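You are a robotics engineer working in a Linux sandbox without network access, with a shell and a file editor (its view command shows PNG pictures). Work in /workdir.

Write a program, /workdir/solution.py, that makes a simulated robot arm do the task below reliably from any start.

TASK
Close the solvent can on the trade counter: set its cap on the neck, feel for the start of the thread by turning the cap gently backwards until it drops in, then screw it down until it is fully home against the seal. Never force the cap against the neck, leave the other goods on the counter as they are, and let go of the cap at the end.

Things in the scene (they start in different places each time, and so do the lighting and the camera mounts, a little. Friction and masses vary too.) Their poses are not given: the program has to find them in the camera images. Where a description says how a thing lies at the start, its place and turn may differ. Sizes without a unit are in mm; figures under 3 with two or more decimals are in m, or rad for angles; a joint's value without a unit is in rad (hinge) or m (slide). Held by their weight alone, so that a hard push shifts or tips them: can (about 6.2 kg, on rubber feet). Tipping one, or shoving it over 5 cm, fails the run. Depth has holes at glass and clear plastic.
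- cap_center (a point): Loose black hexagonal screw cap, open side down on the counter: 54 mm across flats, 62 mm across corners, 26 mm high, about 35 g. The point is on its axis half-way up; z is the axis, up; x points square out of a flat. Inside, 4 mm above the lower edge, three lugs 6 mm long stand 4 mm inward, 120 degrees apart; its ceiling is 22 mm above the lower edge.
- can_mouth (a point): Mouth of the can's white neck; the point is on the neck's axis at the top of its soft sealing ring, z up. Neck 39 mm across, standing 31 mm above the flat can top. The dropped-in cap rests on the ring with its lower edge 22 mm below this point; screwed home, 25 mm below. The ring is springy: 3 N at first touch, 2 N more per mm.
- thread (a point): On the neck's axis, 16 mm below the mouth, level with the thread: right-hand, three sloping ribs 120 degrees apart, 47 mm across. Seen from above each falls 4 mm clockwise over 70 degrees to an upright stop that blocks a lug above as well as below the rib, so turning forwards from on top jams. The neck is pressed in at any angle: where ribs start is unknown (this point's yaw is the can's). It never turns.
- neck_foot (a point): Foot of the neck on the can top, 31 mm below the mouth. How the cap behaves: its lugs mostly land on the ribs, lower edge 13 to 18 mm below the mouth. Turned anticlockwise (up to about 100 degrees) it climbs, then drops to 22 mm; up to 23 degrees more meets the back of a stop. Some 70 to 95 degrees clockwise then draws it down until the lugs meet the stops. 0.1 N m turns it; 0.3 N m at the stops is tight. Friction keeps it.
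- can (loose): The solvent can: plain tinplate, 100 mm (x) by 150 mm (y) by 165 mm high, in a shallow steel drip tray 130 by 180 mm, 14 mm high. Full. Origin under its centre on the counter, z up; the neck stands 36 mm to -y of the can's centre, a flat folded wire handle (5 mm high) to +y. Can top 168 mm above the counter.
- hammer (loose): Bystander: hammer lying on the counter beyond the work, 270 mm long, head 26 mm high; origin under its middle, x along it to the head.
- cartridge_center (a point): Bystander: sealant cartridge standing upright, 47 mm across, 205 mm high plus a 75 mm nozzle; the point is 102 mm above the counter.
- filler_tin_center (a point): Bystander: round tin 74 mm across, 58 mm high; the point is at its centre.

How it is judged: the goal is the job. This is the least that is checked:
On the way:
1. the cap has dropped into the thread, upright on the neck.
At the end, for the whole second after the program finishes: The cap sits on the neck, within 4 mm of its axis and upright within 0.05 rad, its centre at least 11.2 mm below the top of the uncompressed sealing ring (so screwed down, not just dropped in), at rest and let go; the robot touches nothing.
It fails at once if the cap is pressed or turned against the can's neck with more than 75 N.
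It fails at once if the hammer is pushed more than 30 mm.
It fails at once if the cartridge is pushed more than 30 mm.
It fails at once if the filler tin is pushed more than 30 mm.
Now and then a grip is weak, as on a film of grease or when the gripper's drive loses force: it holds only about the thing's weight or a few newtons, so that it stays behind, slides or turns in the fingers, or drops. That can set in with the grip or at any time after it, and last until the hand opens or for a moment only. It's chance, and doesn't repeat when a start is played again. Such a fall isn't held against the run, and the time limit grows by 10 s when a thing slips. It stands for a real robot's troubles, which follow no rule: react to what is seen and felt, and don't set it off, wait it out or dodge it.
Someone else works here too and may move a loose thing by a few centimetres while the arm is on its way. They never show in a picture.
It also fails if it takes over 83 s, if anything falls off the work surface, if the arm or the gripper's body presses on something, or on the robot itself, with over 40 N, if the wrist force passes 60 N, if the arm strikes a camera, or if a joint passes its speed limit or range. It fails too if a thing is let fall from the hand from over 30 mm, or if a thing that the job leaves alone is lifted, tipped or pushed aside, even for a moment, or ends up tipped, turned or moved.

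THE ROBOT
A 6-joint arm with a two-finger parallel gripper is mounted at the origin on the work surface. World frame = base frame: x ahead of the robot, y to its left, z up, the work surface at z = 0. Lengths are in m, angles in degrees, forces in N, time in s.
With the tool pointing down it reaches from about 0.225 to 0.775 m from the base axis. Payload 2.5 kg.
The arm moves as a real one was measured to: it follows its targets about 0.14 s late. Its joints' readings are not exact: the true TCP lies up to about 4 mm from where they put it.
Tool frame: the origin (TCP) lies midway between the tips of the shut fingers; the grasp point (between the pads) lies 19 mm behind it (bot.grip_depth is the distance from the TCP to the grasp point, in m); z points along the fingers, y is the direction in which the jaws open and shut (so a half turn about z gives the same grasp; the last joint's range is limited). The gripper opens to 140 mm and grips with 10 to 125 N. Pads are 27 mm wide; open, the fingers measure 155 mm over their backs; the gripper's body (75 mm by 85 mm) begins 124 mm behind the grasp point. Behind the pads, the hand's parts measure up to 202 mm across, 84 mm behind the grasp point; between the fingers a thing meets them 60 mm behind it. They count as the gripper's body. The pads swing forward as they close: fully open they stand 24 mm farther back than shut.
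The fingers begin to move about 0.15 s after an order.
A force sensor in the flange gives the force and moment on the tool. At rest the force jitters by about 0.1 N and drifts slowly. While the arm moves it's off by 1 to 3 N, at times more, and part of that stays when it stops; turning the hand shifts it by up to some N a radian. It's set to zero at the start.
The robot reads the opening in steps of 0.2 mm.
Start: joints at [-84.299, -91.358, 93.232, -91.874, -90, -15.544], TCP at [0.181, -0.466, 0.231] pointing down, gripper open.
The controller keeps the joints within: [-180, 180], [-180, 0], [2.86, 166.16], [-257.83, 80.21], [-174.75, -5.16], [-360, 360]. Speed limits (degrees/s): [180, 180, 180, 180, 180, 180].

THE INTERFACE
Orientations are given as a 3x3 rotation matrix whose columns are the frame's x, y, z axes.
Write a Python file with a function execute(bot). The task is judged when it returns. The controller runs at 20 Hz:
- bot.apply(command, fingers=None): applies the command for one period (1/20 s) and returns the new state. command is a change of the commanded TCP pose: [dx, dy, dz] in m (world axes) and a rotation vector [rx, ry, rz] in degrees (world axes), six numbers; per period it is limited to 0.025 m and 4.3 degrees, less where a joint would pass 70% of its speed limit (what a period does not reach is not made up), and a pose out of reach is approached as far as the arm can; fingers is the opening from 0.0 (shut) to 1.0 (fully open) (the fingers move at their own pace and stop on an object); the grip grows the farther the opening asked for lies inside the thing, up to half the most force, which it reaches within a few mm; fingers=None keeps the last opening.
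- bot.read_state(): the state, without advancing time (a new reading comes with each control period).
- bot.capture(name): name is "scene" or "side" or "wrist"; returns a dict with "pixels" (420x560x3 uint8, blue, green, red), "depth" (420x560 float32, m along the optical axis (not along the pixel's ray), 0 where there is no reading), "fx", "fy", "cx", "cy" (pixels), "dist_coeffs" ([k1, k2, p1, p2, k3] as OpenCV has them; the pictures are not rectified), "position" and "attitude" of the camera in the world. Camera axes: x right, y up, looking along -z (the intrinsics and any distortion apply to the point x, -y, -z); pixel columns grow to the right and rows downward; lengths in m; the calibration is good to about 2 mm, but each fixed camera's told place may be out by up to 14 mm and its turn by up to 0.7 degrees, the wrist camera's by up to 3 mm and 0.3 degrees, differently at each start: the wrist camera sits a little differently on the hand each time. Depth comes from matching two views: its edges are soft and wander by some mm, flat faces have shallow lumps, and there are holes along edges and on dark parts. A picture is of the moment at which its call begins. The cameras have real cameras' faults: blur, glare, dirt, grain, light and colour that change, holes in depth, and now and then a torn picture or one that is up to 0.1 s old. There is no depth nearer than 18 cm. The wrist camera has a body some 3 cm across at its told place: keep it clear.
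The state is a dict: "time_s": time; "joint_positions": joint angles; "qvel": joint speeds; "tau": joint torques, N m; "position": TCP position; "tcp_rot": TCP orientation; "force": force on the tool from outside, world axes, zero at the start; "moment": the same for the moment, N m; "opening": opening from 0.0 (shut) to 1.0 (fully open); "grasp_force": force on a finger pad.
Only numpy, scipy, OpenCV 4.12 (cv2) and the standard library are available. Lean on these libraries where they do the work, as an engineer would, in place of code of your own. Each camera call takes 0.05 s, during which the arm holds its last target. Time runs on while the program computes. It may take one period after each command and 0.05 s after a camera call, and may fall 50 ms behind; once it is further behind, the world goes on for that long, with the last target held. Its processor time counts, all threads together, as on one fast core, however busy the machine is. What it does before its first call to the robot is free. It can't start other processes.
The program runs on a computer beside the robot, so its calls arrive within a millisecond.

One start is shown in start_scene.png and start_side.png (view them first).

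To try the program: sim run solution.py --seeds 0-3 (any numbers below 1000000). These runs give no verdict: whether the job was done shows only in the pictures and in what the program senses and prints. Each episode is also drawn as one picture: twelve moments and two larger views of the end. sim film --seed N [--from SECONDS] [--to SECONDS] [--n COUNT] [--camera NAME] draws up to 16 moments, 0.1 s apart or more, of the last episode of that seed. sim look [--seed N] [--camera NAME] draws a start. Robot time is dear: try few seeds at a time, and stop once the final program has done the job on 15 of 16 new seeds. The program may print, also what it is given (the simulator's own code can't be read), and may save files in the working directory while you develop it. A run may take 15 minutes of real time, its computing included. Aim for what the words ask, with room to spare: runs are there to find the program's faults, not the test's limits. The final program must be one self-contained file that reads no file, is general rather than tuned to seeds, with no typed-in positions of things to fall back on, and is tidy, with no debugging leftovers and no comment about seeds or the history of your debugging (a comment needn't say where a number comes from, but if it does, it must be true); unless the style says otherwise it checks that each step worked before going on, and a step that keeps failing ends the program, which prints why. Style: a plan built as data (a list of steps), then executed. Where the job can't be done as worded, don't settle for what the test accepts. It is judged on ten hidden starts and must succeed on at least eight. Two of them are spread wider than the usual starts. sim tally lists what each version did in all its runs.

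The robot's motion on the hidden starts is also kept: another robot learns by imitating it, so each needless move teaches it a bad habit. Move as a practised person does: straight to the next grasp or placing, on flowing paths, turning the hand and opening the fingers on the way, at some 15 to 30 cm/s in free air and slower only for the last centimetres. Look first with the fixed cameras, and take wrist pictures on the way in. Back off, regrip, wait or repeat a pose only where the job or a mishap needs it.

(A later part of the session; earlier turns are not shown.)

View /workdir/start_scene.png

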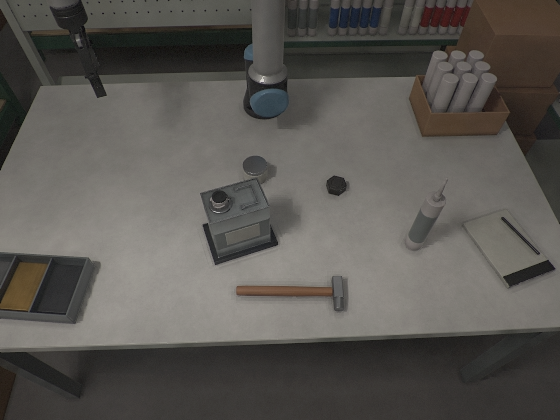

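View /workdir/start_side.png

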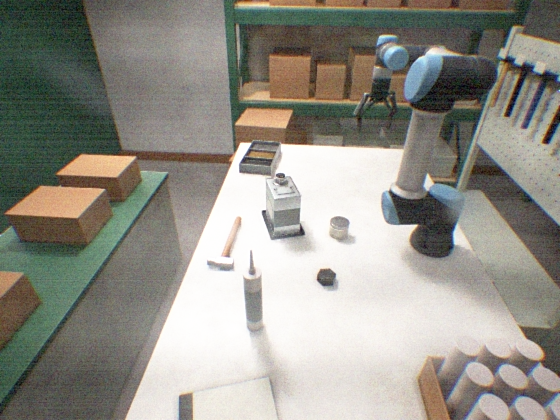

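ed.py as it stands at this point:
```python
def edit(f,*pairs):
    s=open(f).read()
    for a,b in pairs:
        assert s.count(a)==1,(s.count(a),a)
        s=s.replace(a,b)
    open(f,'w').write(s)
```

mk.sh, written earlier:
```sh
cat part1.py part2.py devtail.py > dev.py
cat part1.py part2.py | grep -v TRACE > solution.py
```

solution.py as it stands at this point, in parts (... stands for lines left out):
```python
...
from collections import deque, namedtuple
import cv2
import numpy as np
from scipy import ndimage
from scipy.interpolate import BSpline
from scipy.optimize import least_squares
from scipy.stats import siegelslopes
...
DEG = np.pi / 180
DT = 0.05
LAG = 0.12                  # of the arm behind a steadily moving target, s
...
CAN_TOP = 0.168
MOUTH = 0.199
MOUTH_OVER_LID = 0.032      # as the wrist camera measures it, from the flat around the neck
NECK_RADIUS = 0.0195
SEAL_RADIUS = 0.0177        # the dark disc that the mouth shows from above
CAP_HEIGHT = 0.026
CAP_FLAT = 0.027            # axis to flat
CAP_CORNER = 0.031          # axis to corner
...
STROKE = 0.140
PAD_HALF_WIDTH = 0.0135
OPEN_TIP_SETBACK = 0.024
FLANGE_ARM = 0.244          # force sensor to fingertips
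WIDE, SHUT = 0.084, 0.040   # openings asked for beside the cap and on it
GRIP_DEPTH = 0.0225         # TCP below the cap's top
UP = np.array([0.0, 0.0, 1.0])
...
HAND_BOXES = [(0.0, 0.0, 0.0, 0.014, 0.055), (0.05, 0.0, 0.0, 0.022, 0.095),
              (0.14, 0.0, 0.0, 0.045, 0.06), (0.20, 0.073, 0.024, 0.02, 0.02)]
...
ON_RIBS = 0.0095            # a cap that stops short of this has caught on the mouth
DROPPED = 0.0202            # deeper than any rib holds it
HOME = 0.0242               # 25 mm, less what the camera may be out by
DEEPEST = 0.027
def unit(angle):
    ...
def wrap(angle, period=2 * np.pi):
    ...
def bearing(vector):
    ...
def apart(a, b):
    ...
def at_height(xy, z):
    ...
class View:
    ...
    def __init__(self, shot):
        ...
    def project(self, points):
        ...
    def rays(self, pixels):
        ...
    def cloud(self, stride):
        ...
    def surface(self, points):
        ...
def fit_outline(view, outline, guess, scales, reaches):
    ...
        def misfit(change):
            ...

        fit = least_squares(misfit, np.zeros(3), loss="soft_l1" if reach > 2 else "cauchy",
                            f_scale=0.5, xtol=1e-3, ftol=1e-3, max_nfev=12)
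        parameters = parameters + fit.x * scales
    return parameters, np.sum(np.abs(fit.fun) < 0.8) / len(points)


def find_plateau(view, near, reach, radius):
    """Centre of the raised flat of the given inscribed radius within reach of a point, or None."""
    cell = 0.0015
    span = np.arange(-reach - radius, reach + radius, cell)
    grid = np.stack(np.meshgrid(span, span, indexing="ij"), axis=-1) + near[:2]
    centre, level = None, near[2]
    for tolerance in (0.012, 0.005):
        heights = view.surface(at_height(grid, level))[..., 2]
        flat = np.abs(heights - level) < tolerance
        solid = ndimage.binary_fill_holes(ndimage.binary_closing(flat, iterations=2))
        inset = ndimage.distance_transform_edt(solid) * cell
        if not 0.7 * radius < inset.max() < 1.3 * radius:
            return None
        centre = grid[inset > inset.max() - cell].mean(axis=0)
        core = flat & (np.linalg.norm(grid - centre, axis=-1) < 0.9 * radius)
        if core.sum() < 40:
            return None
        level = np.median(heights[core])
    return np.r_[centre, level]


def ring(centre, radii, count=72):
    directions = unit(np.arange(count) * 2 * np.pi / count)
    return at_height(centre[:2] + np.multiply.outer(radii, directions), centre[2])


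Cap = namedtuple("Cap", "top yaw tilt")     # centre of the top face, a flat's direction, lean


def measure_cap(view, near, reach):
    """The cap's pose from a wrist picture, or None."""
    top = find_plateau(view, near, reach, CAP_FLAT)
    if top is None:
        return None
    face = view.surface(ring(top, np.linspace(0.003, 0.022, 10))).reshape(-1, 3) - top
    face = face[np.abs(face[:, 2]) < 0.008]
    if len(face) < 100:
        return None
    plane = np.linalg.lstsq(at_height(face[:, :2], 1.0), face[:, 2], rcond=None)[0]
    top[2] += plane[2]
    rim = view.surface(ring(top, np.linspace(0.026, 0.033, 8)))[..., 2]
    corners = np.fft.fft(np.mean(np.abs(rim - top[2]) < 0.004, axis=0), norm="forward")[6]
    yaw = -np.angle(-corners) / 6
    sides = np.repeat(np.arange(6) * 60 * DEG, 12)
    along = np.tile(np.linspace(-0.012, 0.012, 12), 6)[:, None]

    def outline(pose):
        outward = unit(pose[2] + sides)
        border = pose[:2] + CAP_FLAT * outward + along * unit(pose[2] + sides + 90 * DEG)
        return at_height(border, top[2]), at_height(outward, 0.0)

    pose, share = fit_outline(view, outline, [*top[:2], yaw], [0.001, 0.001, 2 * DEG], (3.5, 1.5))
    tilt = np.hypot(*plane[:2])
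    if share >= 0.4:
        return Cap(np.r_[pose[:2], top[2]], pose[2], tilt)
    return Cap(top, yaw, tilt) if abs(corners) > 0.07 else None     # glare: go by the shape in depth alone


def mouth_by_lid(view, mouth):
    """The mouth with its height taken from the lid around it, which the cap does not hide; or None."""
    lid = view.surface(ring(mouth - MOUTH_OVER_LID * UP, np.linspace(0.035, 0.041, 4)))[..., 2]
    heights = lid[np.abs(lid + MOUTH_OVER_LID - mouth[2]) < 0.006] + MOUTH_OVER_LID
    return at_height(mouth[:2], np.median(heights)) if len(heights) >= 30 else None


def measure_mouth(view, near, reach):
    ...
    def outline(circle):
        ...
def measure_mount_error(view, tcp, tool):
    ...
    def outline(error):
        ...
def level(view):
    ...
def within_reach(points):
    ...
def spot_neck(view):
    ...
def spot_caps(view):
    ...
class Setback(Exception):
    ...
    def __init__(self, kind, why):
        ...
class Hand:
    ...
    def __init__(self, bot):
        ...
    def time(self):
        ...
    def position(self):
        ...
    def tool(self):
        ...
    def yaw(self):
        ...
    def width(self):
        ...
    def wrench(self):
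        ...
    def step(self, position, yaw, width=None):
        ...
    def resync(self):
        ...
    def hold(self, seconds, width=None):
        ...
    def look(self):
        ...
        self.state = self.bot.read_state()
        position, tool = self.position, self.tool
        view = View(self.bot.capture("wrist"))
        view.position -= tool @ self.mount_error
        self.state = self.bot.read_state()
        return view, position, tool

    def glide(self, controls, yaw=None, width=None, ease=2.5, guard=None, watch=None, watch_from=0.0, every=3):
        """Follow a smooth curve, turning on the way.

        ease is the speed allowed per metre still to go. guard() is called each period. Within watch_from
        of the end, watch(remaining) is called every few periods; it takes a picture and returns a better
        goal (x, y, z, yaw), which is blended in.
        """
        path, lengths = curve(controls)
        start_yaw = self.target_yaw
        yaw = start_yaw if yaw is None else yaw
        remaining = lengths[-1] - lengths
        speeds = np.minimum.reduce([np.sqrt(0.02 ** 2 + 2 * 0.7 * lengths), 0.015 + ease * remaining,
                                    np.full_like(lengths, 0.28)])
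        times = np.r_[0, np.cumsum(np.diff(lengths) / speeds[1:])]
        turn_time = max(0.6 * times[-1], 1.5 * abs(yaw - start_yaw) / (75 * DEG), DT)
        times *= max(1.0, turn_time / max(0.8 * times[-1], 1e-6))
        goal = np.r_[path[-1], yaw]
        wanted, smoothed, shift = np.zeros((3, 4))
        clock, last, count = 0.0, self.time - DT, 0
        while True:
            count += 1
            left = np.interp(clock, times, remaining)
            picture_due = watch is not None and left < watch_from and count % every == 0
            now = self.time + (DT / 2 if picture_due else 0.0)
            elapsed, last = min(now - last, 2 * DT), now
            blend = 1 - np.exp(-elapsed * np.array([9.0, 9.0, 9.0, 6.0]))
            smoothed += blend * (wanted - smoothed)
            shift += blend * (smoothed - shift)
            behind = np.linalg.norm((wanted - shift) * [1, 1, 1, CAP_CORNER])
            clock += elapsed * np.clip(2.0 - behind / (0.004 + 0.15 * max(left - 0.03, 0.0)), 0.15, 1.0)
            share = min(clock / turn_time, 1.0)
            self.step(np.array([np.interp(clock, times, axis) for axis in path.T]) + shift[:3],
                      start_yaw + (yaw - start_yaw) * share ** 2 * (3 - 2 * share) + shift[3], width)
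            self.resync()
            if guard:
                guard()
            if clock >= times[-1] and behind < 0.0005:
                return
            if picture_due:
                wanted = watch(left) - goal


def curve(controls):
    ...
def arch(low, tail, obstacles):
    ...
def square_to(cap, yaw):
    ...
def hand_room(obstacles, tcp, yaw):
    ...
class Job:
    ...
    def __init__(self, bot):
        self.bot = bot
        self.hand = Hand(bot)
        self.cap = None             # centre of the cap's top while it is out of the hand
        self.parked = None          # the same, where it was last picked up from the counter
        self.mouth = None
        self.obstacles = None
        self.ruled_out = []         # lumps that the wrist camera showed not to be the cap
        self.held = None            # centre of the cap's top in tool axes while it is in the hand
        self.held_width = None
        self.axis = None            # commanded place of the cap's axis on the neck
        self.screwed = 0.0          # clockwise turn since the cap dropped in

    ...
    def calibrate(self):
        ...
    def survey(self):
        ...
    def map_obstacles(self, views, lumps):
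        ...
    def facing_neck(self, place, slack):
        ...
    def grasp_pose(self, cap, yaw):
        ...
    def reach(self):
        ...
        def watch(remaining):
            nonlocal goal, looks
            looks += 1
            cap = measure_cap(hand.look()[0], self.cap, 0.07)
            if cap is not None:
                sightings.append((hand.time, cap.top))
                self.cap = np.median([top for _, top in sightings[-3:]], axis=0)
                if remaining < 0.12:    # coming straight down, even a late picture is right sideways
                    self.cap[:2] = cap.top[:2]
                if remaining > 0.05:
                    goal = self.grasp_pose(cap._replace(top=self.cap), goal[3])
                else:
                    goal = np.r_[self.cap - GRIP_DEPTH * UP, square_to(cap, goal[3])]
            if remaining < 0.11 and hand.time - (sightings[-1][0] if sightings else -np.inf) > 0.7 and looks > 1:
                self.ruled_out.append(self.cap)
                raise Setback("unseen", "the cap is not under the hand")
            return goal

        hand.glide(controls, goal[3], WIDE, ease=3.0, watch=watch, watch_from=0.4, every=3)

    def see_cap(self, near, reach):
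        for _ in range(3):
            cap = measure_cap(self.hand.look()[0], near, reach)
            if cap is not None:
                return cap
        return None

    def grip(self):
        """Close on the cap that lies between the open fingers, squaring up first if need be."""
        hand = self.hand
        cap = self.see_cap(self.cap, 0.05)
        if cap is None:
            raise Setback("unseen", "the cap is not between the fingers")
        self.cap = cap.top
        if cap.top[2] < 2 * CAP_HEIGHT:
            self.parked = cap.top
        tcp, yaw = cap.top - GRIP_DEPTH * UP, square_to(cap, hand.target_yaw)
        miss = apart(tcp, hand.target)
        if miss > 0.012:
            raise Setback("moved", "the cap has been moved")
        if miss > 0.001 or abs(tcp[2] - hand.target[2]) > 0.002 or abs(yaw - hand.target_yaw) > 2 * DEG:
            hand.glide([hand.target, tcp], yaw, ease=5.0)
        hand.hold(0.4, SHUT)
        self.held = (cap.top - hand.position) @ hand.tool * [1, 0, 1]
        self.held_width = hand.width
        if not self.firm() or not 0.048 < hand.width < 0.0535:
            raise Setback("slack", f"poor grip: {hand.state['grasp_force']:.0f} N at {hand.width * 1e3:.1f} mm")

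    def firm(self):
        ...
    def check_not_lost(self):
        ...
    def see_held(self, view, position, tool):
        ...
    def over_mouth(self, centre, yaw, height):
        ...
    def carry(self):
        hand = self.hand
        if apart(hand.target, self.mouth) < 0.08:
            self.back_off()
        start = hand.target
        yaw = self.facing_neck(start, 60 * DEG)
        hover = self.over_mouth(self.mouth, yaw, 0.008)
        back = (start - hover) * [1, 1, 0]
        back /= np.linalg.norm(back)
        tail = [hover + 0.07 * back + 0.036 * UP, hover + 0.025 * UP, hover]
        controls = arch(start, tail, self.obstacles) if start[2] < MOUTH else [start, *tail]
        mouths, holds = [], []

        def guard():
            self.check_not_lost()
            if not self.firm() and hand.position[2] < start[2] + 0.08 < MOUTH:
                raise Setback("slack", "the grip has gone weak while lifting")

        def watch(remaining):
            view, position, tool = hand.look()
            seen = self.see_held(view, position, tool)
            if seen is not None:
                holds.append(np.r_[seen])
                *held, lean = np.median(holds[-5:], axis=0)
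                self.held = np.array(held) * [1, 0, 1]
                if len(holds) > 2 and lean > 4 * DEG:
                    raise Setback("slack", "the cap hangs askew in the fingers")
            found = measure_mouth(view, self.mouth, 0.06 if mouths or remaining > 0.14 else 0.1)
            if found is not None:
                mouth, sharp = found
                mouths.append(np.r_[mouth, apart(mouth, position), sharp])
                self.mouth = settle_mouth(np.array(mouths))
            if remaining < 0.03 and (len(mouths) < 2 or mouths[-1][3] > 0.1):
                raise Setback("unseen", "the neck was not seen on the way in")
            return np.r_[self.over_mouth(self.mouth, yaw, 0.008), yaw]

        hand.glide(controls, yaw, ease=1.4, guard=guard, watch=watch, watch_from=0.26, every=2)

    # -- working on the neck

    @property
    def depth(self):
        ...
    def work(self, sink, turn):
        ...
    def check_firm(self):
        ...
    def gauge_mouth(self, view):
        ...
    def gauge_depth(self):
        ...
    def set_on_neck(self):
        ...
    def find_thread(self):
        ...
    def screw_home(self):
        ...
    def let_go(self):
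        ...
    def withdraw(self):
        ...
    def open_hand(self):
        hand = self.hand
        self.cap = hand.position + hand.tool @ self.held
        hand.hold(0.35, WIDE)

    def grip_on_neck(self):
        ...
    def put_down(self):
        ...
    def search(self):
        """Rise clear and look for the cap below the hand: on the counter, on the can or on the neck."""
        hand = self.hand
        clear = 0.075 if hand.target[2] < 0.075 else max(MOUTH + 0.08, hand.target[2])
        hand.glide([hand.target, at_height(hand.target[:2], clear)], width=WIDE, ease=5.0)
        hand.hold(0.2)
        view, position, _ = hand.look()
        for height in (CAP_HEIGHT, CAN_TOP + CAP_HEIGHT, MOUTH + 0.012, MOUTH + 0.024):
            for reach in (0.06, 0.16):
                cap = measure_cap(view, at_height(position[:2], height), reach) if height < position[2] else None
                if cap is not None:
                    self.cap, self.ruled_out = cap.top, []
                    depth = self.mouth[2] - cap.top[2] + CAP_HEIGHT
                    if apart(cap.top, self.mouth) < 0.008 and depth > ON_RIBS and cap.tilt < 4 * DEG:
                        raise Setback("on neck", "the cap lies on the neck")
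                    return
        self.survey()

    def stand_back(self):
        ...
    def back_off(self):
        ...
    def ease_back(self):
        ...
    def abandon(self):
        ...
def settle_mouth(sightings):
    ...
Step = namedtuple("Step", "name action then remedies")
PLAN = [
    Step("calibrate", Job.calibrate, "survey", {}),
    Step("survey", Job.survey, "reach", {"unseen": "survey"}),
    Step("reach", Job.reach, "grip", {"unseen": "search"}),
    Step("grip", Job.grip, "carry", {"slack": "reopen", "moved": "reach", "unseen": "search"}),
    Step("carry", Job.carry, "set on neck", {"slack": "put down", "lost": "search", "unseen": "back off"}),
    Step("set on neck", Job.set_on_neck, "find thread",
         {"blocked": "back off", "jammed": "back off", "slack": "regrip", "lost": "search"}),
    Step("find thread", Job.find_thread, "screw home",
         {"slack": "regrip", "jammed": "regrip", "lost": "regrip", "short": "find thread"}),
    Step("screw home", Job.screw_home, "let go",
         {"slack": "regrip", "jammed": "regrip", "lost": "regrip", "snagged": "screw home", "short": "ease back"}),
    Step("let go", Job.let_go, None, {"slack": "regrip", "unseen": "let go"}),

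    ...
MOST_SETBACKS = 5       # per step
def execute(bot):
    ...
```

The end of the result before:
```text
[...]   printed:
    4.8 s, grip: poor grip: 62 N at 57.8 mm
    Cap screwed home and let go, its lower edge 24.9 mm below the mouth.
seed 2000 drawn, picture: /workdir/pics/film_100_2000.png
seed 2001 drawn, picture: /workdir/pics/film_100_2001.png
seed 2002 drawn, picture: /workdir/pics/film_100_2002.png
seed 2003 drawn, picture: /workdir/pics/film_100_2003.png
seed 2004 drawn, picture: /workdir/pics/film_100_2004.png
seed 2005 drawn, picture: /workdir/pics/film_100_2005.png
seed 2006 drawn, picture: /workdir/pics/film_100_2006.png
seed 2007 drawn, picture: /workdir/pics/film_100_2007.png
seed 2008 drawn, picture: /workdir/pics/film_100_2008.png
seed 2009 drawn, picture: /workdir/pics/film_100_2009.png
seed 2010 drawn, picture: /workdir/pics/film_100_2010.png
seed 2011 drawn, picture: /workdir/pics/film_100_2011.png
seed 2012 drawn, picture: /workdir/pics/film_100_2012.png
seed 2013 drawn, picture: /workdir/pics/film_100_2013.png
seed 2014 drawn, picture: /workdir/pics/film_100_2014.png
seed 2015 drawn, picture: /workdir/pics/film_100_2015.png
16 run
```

```bash
cd /workdir; python3 - <<'E'
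import cv2,numpy as np
t=[]
for s in range(2000,2016):
    im=cv2.imread(f'pics/film_100_{s}.png'); t.append(cv2.resize(np.hstack([im[675:1125,100:500],im[675:1125,700:1050]]),None,fx=.66,fy=.66))
cv2.imwrite('pics/t.png',np.vstack([np.hstack(t[i:i+4]) for i in range(0,16,4)]))
E
sim film --seed 2015 --from 2.6 --to 6.2 --n 16 --camera wrist; sim tally | tail -25
```

View /workdir/pics/t.png

View /workdir/pics/part_2_2015.png

```text
picture: /workdir/pics/part_2_2015.png
versions 1-9: 67 runs
version 10, i2.py: 1 runs, on seeds 19; peak wrist force 8 N, highest fall 0 mm, largest shift of a thing to be left alone 0 mm
version 11, i3.py: 1 runs, on seeds 20; peak wrist force 8 N, highest fall 0 mm, largest shift of a thing to be left alone 0 mm
version 12, i4.py: 1 runs, on seeds 18; peak wrist force 7 N, highest fall 22 mm, largest shift of a thing to be left alone 0 mm
version 13, i4.py: 1 runs, on seeds 18; peak wrist force 7 N, highest fall 16 mm, largest shift of a thing to be left alone 0 mm
version 14, i1.py: 2 runs, on seeds 18,22; peak wrist force 7 N, highest fall 129 mm, largest shift of a thing to be left alone 0 mm
version 15, i5.py: 1 runs, on seeds 21; peak wrist force 7 N, highest fall 51 mm, largest shift of a thing to be left alone 0 mm
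version 16, i6.py: 1 runs, on seeds 19; peak wrist force 8 N, highest fall 25 mm, largest shift of a thing to be left alone 0 mm
version 17, i1.py: 1 runs, on seeds 22; peak wrist force 7 N, highest fall 162 mm, largest shift of a thing to be left alone 0 mm
version 18, i4.py: 1 runs, on seeds 18; peak wrist force 7 N, highest fall 177 mm, largest shift of a thing to be left alone 0 mm
version 19, i6.py: 1 runs, on seeds 19; peak wrist force 8 N, highest fall 7 mm, largest shift of a thing to be left alone 0 mm
version 20, dev.py: 6 runs, on seeds 23-28; peak wrist force 8 N, highest fall 0 mm, largest shift of a thing to be left alone 0 mm
version 21, solution.py as it stands: 16 runs, on seeds 2000-2015; peak wrist force 11 N, highest fall 2 mm, largest shift of a thing to be left alone 0 mm
```

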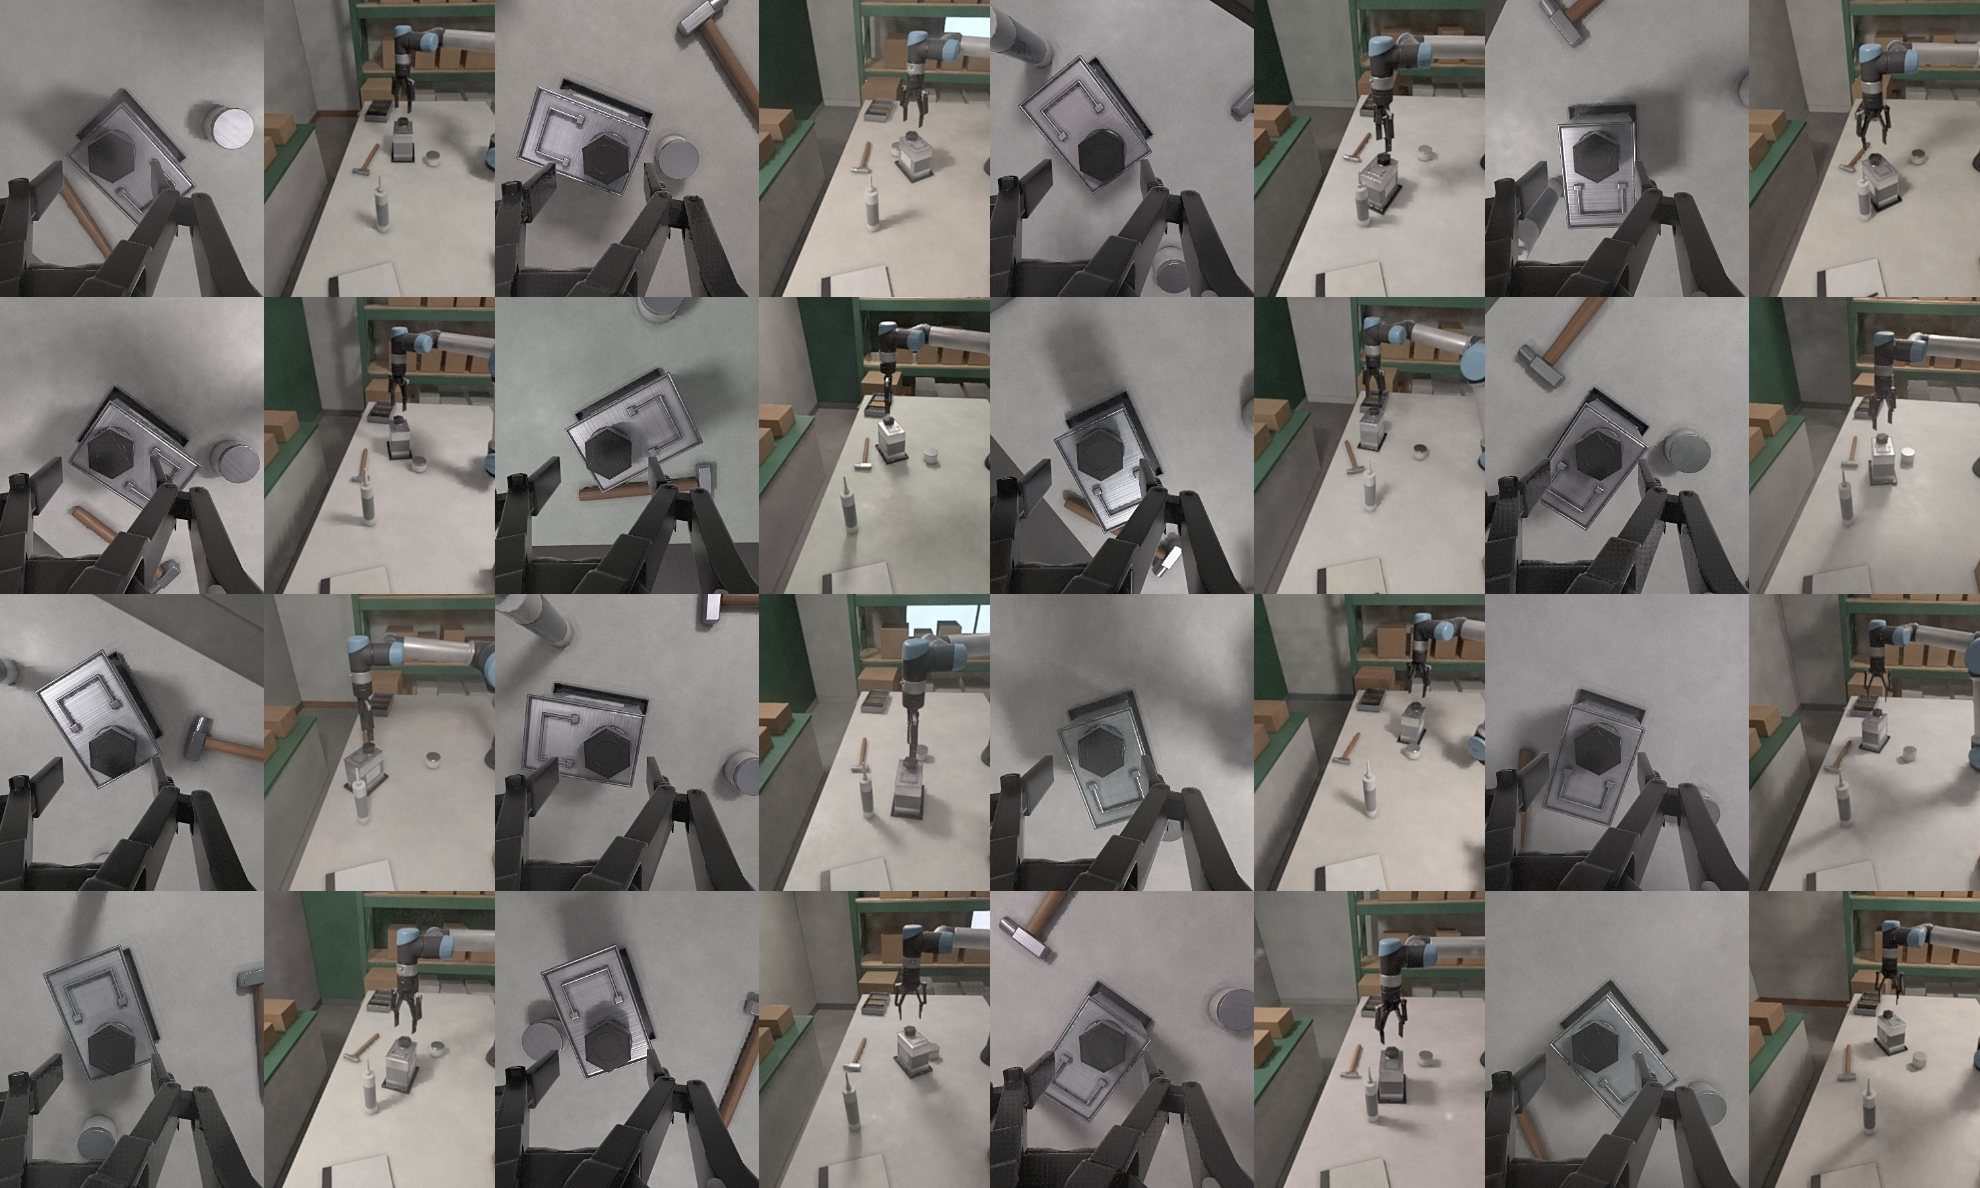

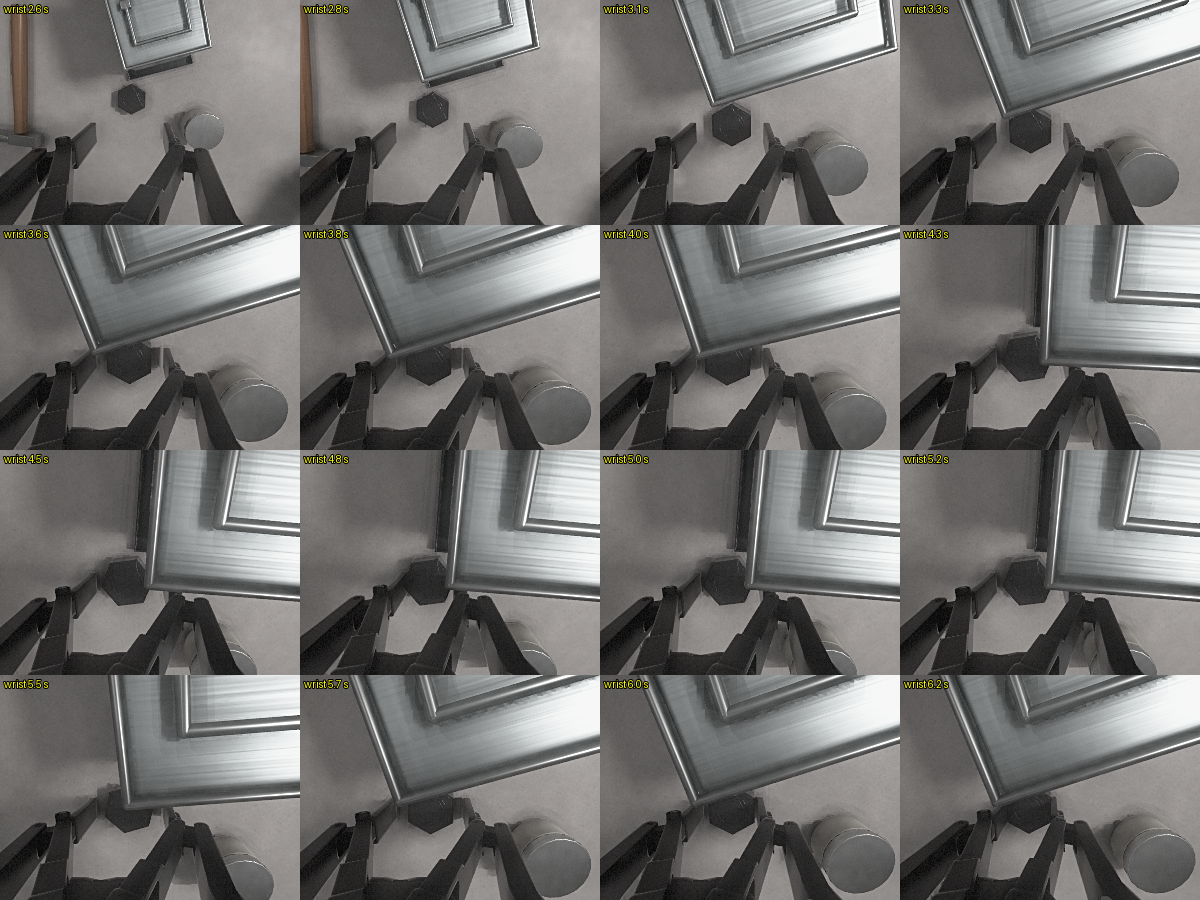

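```bash
cd /workdir; python3 - <<'E'
from ed import edit
s=open('part1.py').read()
a=s.index("    yaw = -np.angle(-corners)"); b=s.index("def mouth_by_lid")
s=s[:a]+'''    by_depth = Cap(top, -np.angle(-corners) / 6, np.hypot(*plane[:2]))
    return trace_cap(view, by_depth) or (by_depth if abs(corners) > 0.07 else None)     # glare may hide the edges


def trace_cap(view, cap):
    """Refine a cap's pose on the edges of its top, of which a part may be hidden; None if they are not there."""
    sides = np.repeat(np.arange(6) * 60 * DEG, 12)
    along = np.tile(np.linspace(-0.012, 0.012, 12), 6)[:, None]

    def outline(pose):
        outward = unit(pose[2] + sides)
        border = pose[:2] + CAP_FLAT * outward + along * unit(pose[2] + sides + 90 * DEG)
        return at_height(border, cap.top[2]), at_height(outward, 0.0)

    pose, share = fit_outline(view, outline, [*cap.top[:2], cap.yaw], [0.001, 0.001, 2 * DEG], (3.5, 1.5))
    return Cap(at_height(pose[:2], cap.top[2]), pose[2], cap.tilt) if share >= 0.4 else None


'''+s[b:]
open('part1.py','w').write(s)
edit('part1.py',
("def find_plateau(view, near, reach, radius):\n    \"\"\"Centre of the raised flat of the given inscribed radius within reach of a point, or None.\"\"\"",
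 "def find_plateau(view, near, reach, radius, least=0.7):\n    \"\"\"Centre of a raised flat within reach of a point, or None. At least this share of its radius must show.\"\"\""),
("if not 0.7 * radius <","if not least * radius <"),
("def measure_cap(view, near, reach):","def measure_cap(view, near, reach, least=0.7):"),
("reach, CAP_FLAT)","reach, CAP_FLAT, least)"),
("centre, level = None","centre, height = None"),("at_height(grid, level)","at_height(grid, height)"),("heights - level)","heights - height)"),("level = np.median","height = np.median"),("np.r_[centre, level]","np.r_[centre, height]"),
)
edit('part2.py',
("        self.parked = None          # the same, where","        self.sighting = None        # its pose when the wrist camera last saw it there\n        self.parked = None          # centre of its top where"),
("cap = measure_cap(hand.look()[0], self.cap, 0.07)","cap = self.see_cap(0.07)"),
("""    def see_cap(self, near, reach):
        for _ in range(3):
            cap = measure_cap(self.hand.look()[0], near, reach)
            if cap is not None:
                return cap
        return None
""","""    def see_cap(self, reach):
        \"\"\"The loose cap's pose, or None. If the can's edge hides part of it, it is traced from where it was.\"\"\"
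        view = self.hand.look()[0]
        cap = measure_cap(view, self.cap, reach, least=0.88)
        if cap is None and self.sighting is not None:
            cap = trace_cap(view, self.sighting)
        self.sighting = cap or self.sighting
        return cap
"""),
("self.see_cap(self.cap, 0.05)","self.see_cap(0.05) or self.see_cap(0.05) or self.see_cap(0.05)"),
("self.cap, self.ruled_out = cap.top, []","self.cap, self.sighting, self.ruled_out = cap.top, cap, []"),
("        hand.hold(0.35, WIDE)","        self.sighting = Cap(self.cap, hand.yaw + 90 * DEG, 0.0)\n        hand.hold(0.35, WIDE)"),
("ease=2.5, guard=None, watch=None, watch_from=0.0, every=3):","ease=2.5, turn_after=0.0,\n              guard=None, watch=None, watch_from=0.0, every=3):"),
("Follow a smooth curve, turning on the way.","Follow a smooth curve, turning on the way once the distance turn_after is covered."),
("""        turn_time = max(0.6 * times[-1], 1.5 * abs(yaw - start_yaw) / (75 * DEG), DT)
        times *= max(1.0, turn_time / max(0.8 * times[-1], 1e-6))
""","""        delay = np.interp(turn_after, lengths, times / times[-1])
        turn_time = max((0.6 - delay) * times[-1], 1.5 * abs(yaw - start_yaw) / (75 * DEG), DT)
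        times *= max(1.0, turn_time / ((0.8 - delay) * times[-1]))
"""),
("share = min(clock / turn_time, 1.0)","share = np.clip((clock - delay * times[-1]) / turn_time, 0.0, 1.0)"),
("hand.glide(controls, yaw, ease=1.4, guard=guard,","hand.glide(controls, yaw, ease=1.4, turn_after=np.clip(CAN_TOP - 0.08 - start[2], 0.0, None),\n                   guard=guard,"),
)
E
sh mk.sh; awk 'length>120' solution.py
cat > an5.py <<'E'
import pickle,glob
from solution import *
n=0;bad=0
for f in glob.glob('d/r*.pkl'):
    L=pickle.load(open(f,'rb')); cap=[s for s in L['st'] if s['step']=='grip'][-1]; t=cap['time_s']; cap=cap['position']+[0,0,.0225]; o=''
    for _,c,s in L['shots'][3:]:
        if s['time_s']<t:
            v=View(c); o+=str(int(measure_cap(v,cap,.07) is not None)+int(measure_cap(v,cap,.07,.88) is not None))
    print(f,o)
E
python3 an5.py; sim run dev.py --seeds 2015,2002
```

```text
d/r57370.pkl 00022222222
d/r51211.pkl 222122222222
d/r68336.pkl 02222222222
d/r60521.pkl 001222222222
d/r48623.pkl 000022222222
d/r44270.pkl 202222222222
seed 2015: ran (19.28 s, 0.08 s of it while the program computed)
  peaks (forces smoothed over 0.04 s; joint_speed as a share of its limit): {'wrist_N': 7.96, 'joint_speed': 0.27}; upsets: ['cap was moved 31 mm at 2.3 s']
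  printed:
    Cap screwed home and let go, its lower edge 24.8 mm below the mouth.
    65371 calibrate@0.0 survey@0.1 reach@0.2 grip@3.8 carry@4.3 set on neck@7.3 [d=17.4 yaw=-75 ax=[-0.  0.] F=8.3 Mz=-0.04] find thread@9.9 [d=22.2 yaw=-25 ax=[-0.1 -0.4] F=3.0 Mz=0.00] screw home@13.3 [d=24.8 yaw=-98 ax=[-0.1 -0.5] F=4.6 Mz=0.51] let go@16.6
    resync [0. 0. 0. 0.] mouths [(6, 6, 35)]
seed 2002: ran (21.09 s, 0.09 s of it while the program computed)
  peaks (forces smoothed over 0.04 s; joint_speed as a share of its limit): {'wrist_N': 8.1, 'joint_speed': 0.25}
  printed:
    Cap screwed home and let go, its lower edge 24.8 mm below the mouth.
    67392 calibrate@0.0 survey@0.1 reach@0.2 grip@3.4 carry@3.8 set on neck@7.6 [d=15.3 yaw=29 ax=[0.1 0.1] F=4.4 Mz=0.08] find thread@9.9 [d=22.0 yaw=102 ax=[0.3 0.8] F=2.9 Mz=-0.02] screw home@15.2 [d=25.2 yaw=29 ax=[0.6 1. ] F=4.1 Mz=0.54] let go@18.4
    resync [0. 0. 0. 0.] mouths [(7, 4, 45)]
seed 2002 drawn, picture: /workdir/pics/film_102_2002.png
seed 2015 drawn, picture: /workdir/pics/film_102_2015.png
2 run
```

```bash
cd /workdir; python3 - <<'E'
from ed import edit
edit('part1.py',
("""    sides = np.repeat(""","""    heights = view.surface(ring(cap.top, [0.008, 0.015, 0.022]))[..., 2] - cap.top[2]
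    if np.mean(np.abs(heights) < 0.008) < 0.3 or np.mean(heights < -0.008) > 0.05:
        return None
    sides = np.repeat("""))
E
sh mk.sh; python3 an5.py; grep -cE "TRACE|seed" solution.py; sim run solution.py --seeds 3000-3015 | grep -v drawn; sim tally | tail -2
python3 - <<'E'
import cv2,numpy as np,glob
t=[]
for s in range(3000,3016):
    im=cv2.imread(glob.glob(f'pics/film_*_{s}.png')[0]); t.append(cv2.resize(np.hstack([im[675:1125,100:500],im[675:1125,700:1050]]),None,fx=.66,fy=.66))
cv2.imwrite('pics/t.png',np.vstack([np.hstack(t[i:i+4]) for i in range(0,16,4)]))
E
```

View /workdir/pics/t.png

```text
d/r65371.pkl 000222222110
d/r57370.pkl 00022222222
d/r51211.pkl 222122222222
d/r67392.pkl 212220212222
d/r68336.pkl 02222222222
d/r60521.pkl 001222222222
d/r48623.pkl 000022222222
d/r44270.pkl 202222222222
0
seed 3000: ran (18.58 s, 0.08 s of it while the program computed)
  peaks (forces smoothed over 0.04 s; joint_speed as a share of its limit): {'wrist_N': 7.73, 'joint_speed': 0.23}; upsets: ['cap was moved 17 mm at 1.7 s']
  printed:
    Cap screwed home and let go, its lower edge 25.0 mm below the mouth.
seed 3001: ran (20.03 s, 0.08 s of it while the program computed)
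  peaks (forces smoothed over 0.04 s; joint_speed as a share of its limit): {'wrist_N': 8.98, 'joint_speed': 0.26}
  printed:
    Cap screwed home and let go, its lower edge 25.2 mm below the mouth.
seed 3002: ran (18.28 s, 0.08 s of it while the program computed)
  peaks (forces smoothed over 0.04 s; joint_speed as a share of its limit): {'wrist_N': 7.11, 'joint_speed': 0.23}
  printed:
    Cap screwed home and let go, its lower edge 24.5 mm below the mouth.
seed 3003: ran (22.39 s, 0.09 s of it while the program computed)
  peaks (forces smoothed over 0.04 s; joint_speed as a share of its limit): {'wrist_N': 7.8, 'joint_speed': 0.4}
  printed:
    Cap screwed home and let go, its lower edge 24.5 mm below the mouth.
seed 3004: ran (23.47 s, 0.07 s of it while the program computed)
  peaks (forces smoothed over 0.04 s; joint_speed as a share of its limit): {'wrist_N': 8.88, 'joint_speed': 0.38}
  printed:
    4.7 s, carry: the grip has gone weak while lifting
    4.9 s, put down: the cap has left the fingers
    Cap screwed home and let go, its lower edge 24.8 mm below the mouth.
seed 3005: ran (19.93 s, 0.08 s of it while the program computed)
  peaks (forces smoothed over 0.04 s; joint_speed as a share of its limit): {'wrist_N': 8.82, 'joint_speed': 0.26}; upsets: ['cap was moved 35 mm at 1.9 s']
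  printed:
    10.8 s, find thread: the cap has slid in the fingers
    Cap screwed home and let go, its lower edge 24.8 mm below the mouth.
seed 3006: ran (18.72 s, 0.07 s of it while the program computed)
  peaks (forces smoothed over 0.04 s; joint_speed as a share of its limit): {'wrist_N': 7.73, 'joint_speed': 0.26}; upsets: ['cap was moved 27 mm at 2.8 s']
  printed:
    Cap screwed home and let go, its lower edge 24.6 mm below the mouth.
seed 3007: ran (21.48 s, 0.08 s of it while the program computed)
  peaks (forces smoothed over 0.04 s; joint_speed as a share of its limit): {'wrist_N': 10.02, 'joint_speed': 0.33}; upsets: ['cap was moved 22 mm at 2.6 s']
  printed:
    Cap screwed home and let go, its lower edge 24.9 mm below the mouth.
seed 3008: ran (21.47 s, 0.07 s of it while the program computed)
  peaks (forces smoothed over 0.04 s; joint_speed as a share of its limit): {'wrist_N': 8.59, 'joint_speed': 0.36}; upsets: ['cap was moved 26 mm at 1.9 s']
  printed:
    4.1 s, carry: the grip has gone weak while lifting
    6.0 s, carry: the grip has gone weak while lifting
    6.2 s, put down: the cap has left the fingers
    Cap screwed home and let go, its lower edge 24.8 mm below the mouth.
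seed 3009: ran (22.82 s, 0.07 s of it while the program computed)
  peaks (forces smoothed over 0.04 s; joint_speed as a share of its limit): {'wrist_N': 8.15, 'joint_speed': 0.37}; upsets: ['cap was moved 21 mm at 2.8 s']
  printed:
    Cap screwed home and let go, its lower edge 24.9 mm below the mouth.
seed 3010: ran (22.47 s, 0.07 s of it while the program computed)
  peaks (forces smoothed over 0.04 s; joint_speed as a share of its limit): {'wrist_N': 7.78, 'joint_speed': 0.27}; upsets: ['cap was moved 18 mm at 2.4 s']
  printed:
    Cap screwed home and let go, its lower edge 24.8 mm below the mouth.
seed 3011: ran (22.17 s, 0.07 s of it while the program computed)
  peaks (forces smoothed over 0.04 s; joint_speed as a share of its limit): {'wrist_N': 8.51, 'joint_speed': 0.27}; upsets: ['cap was moved 27 mm at 2.2 s']
  printed:
    Cap screwed home and let go, its lower edge 24.7 mm below the mouth.
seed 3012: ran (19.41 s, 0.06 s of it while the program computed)
  peaks (forces smoothed over 0.04 s; joint_speed as a share of its limit): {'wrist_N': 8.68, 'joint_speed': 0.41}
  printed:
    Cap screwed home and let go, its lower edge 24.9 mm below the mouth.
seed 3013: ran (20.25 s)
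  peaks (forces smoothed over 0.04 s; joint_speed as a share of its limit): {'wrist_N': 8.12, 'joint_speed': 0.41}
  printed:
    16.0 s, screw home: the resistance gave way again
    Cap screwed home and let go, its lower edge 24.8 mm below the mouth.
seed 3014: ran (20.32 s, 0.07 s of it while the program computed)
  peaks (forces smoothed over 0.04 s; joint_speed as a share of its limit): {'wrist_N': 8.09, 'joint_speed': 0.28}; upsets: ['cap was moved 22 mm at 2.1 s']
  printed:
    Cap screwed home and let go, its lower edge 24.8 mm below the mouth.
seed 3015: ran (22.02 s, 0.07 s of it while the program computed)
  peaks (forces smoothed over 0.04 s; joint_speed as a share of its limit): {'wrist_N': 8.04, 'joint_speed': 0.25}; upsets: ['cap was moved 17 mm at 2.0 s']
  printed:
    Cap screwed home and let go, its lower edge 24.9 mm below the mouth.
16 run
version 22, dev.py: 2 runs, on seeds 2002,2015; peak wrist force 8 N, highest fall 0 mm, largest shift of a thing to be left alone 0 mm
version 23, solution.py as it stands: 16 runs, on seeds 3000-3015; peak wrist force 10 N, highest fall 1 mm, largest shift of a thing to be left alone 0 mm
```

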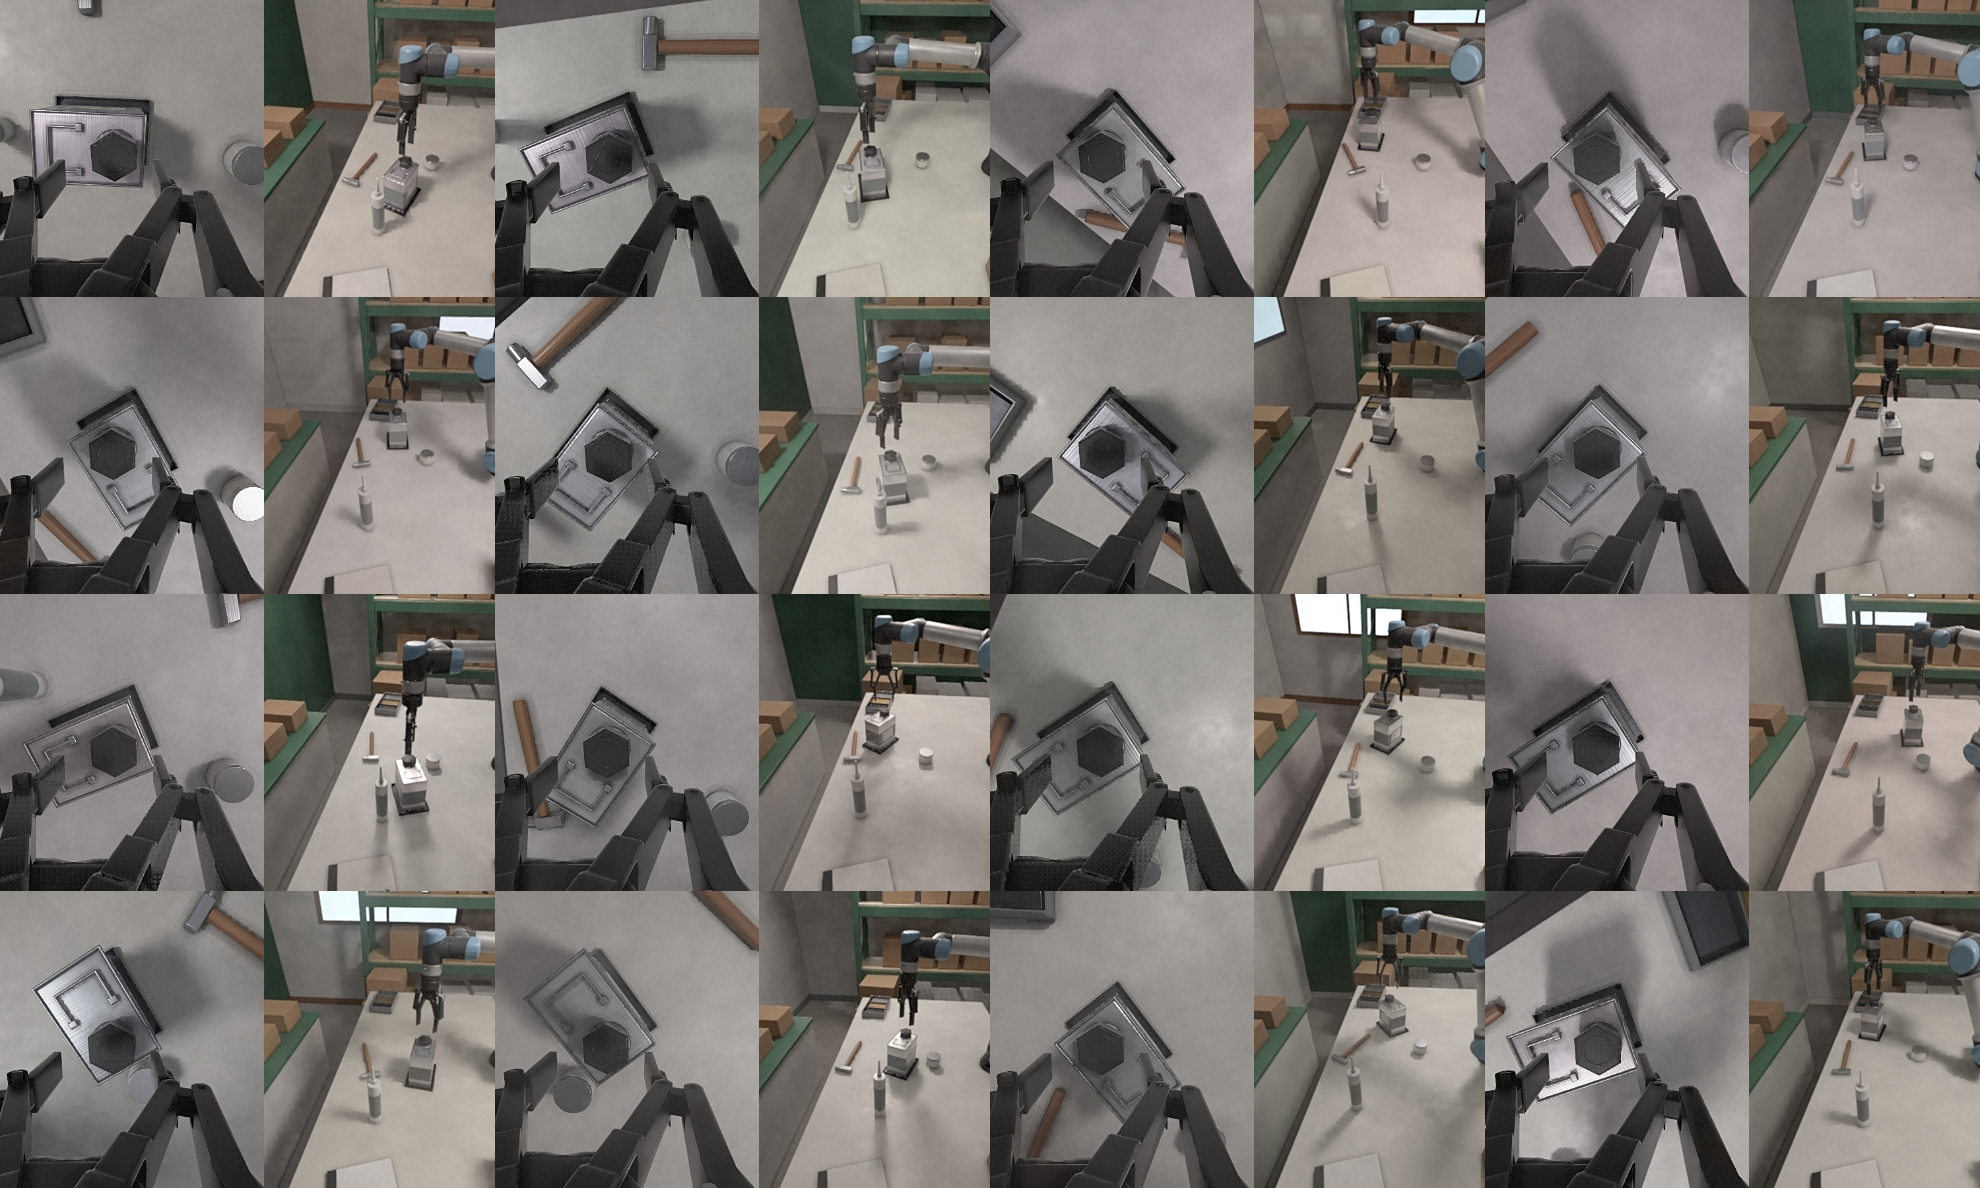

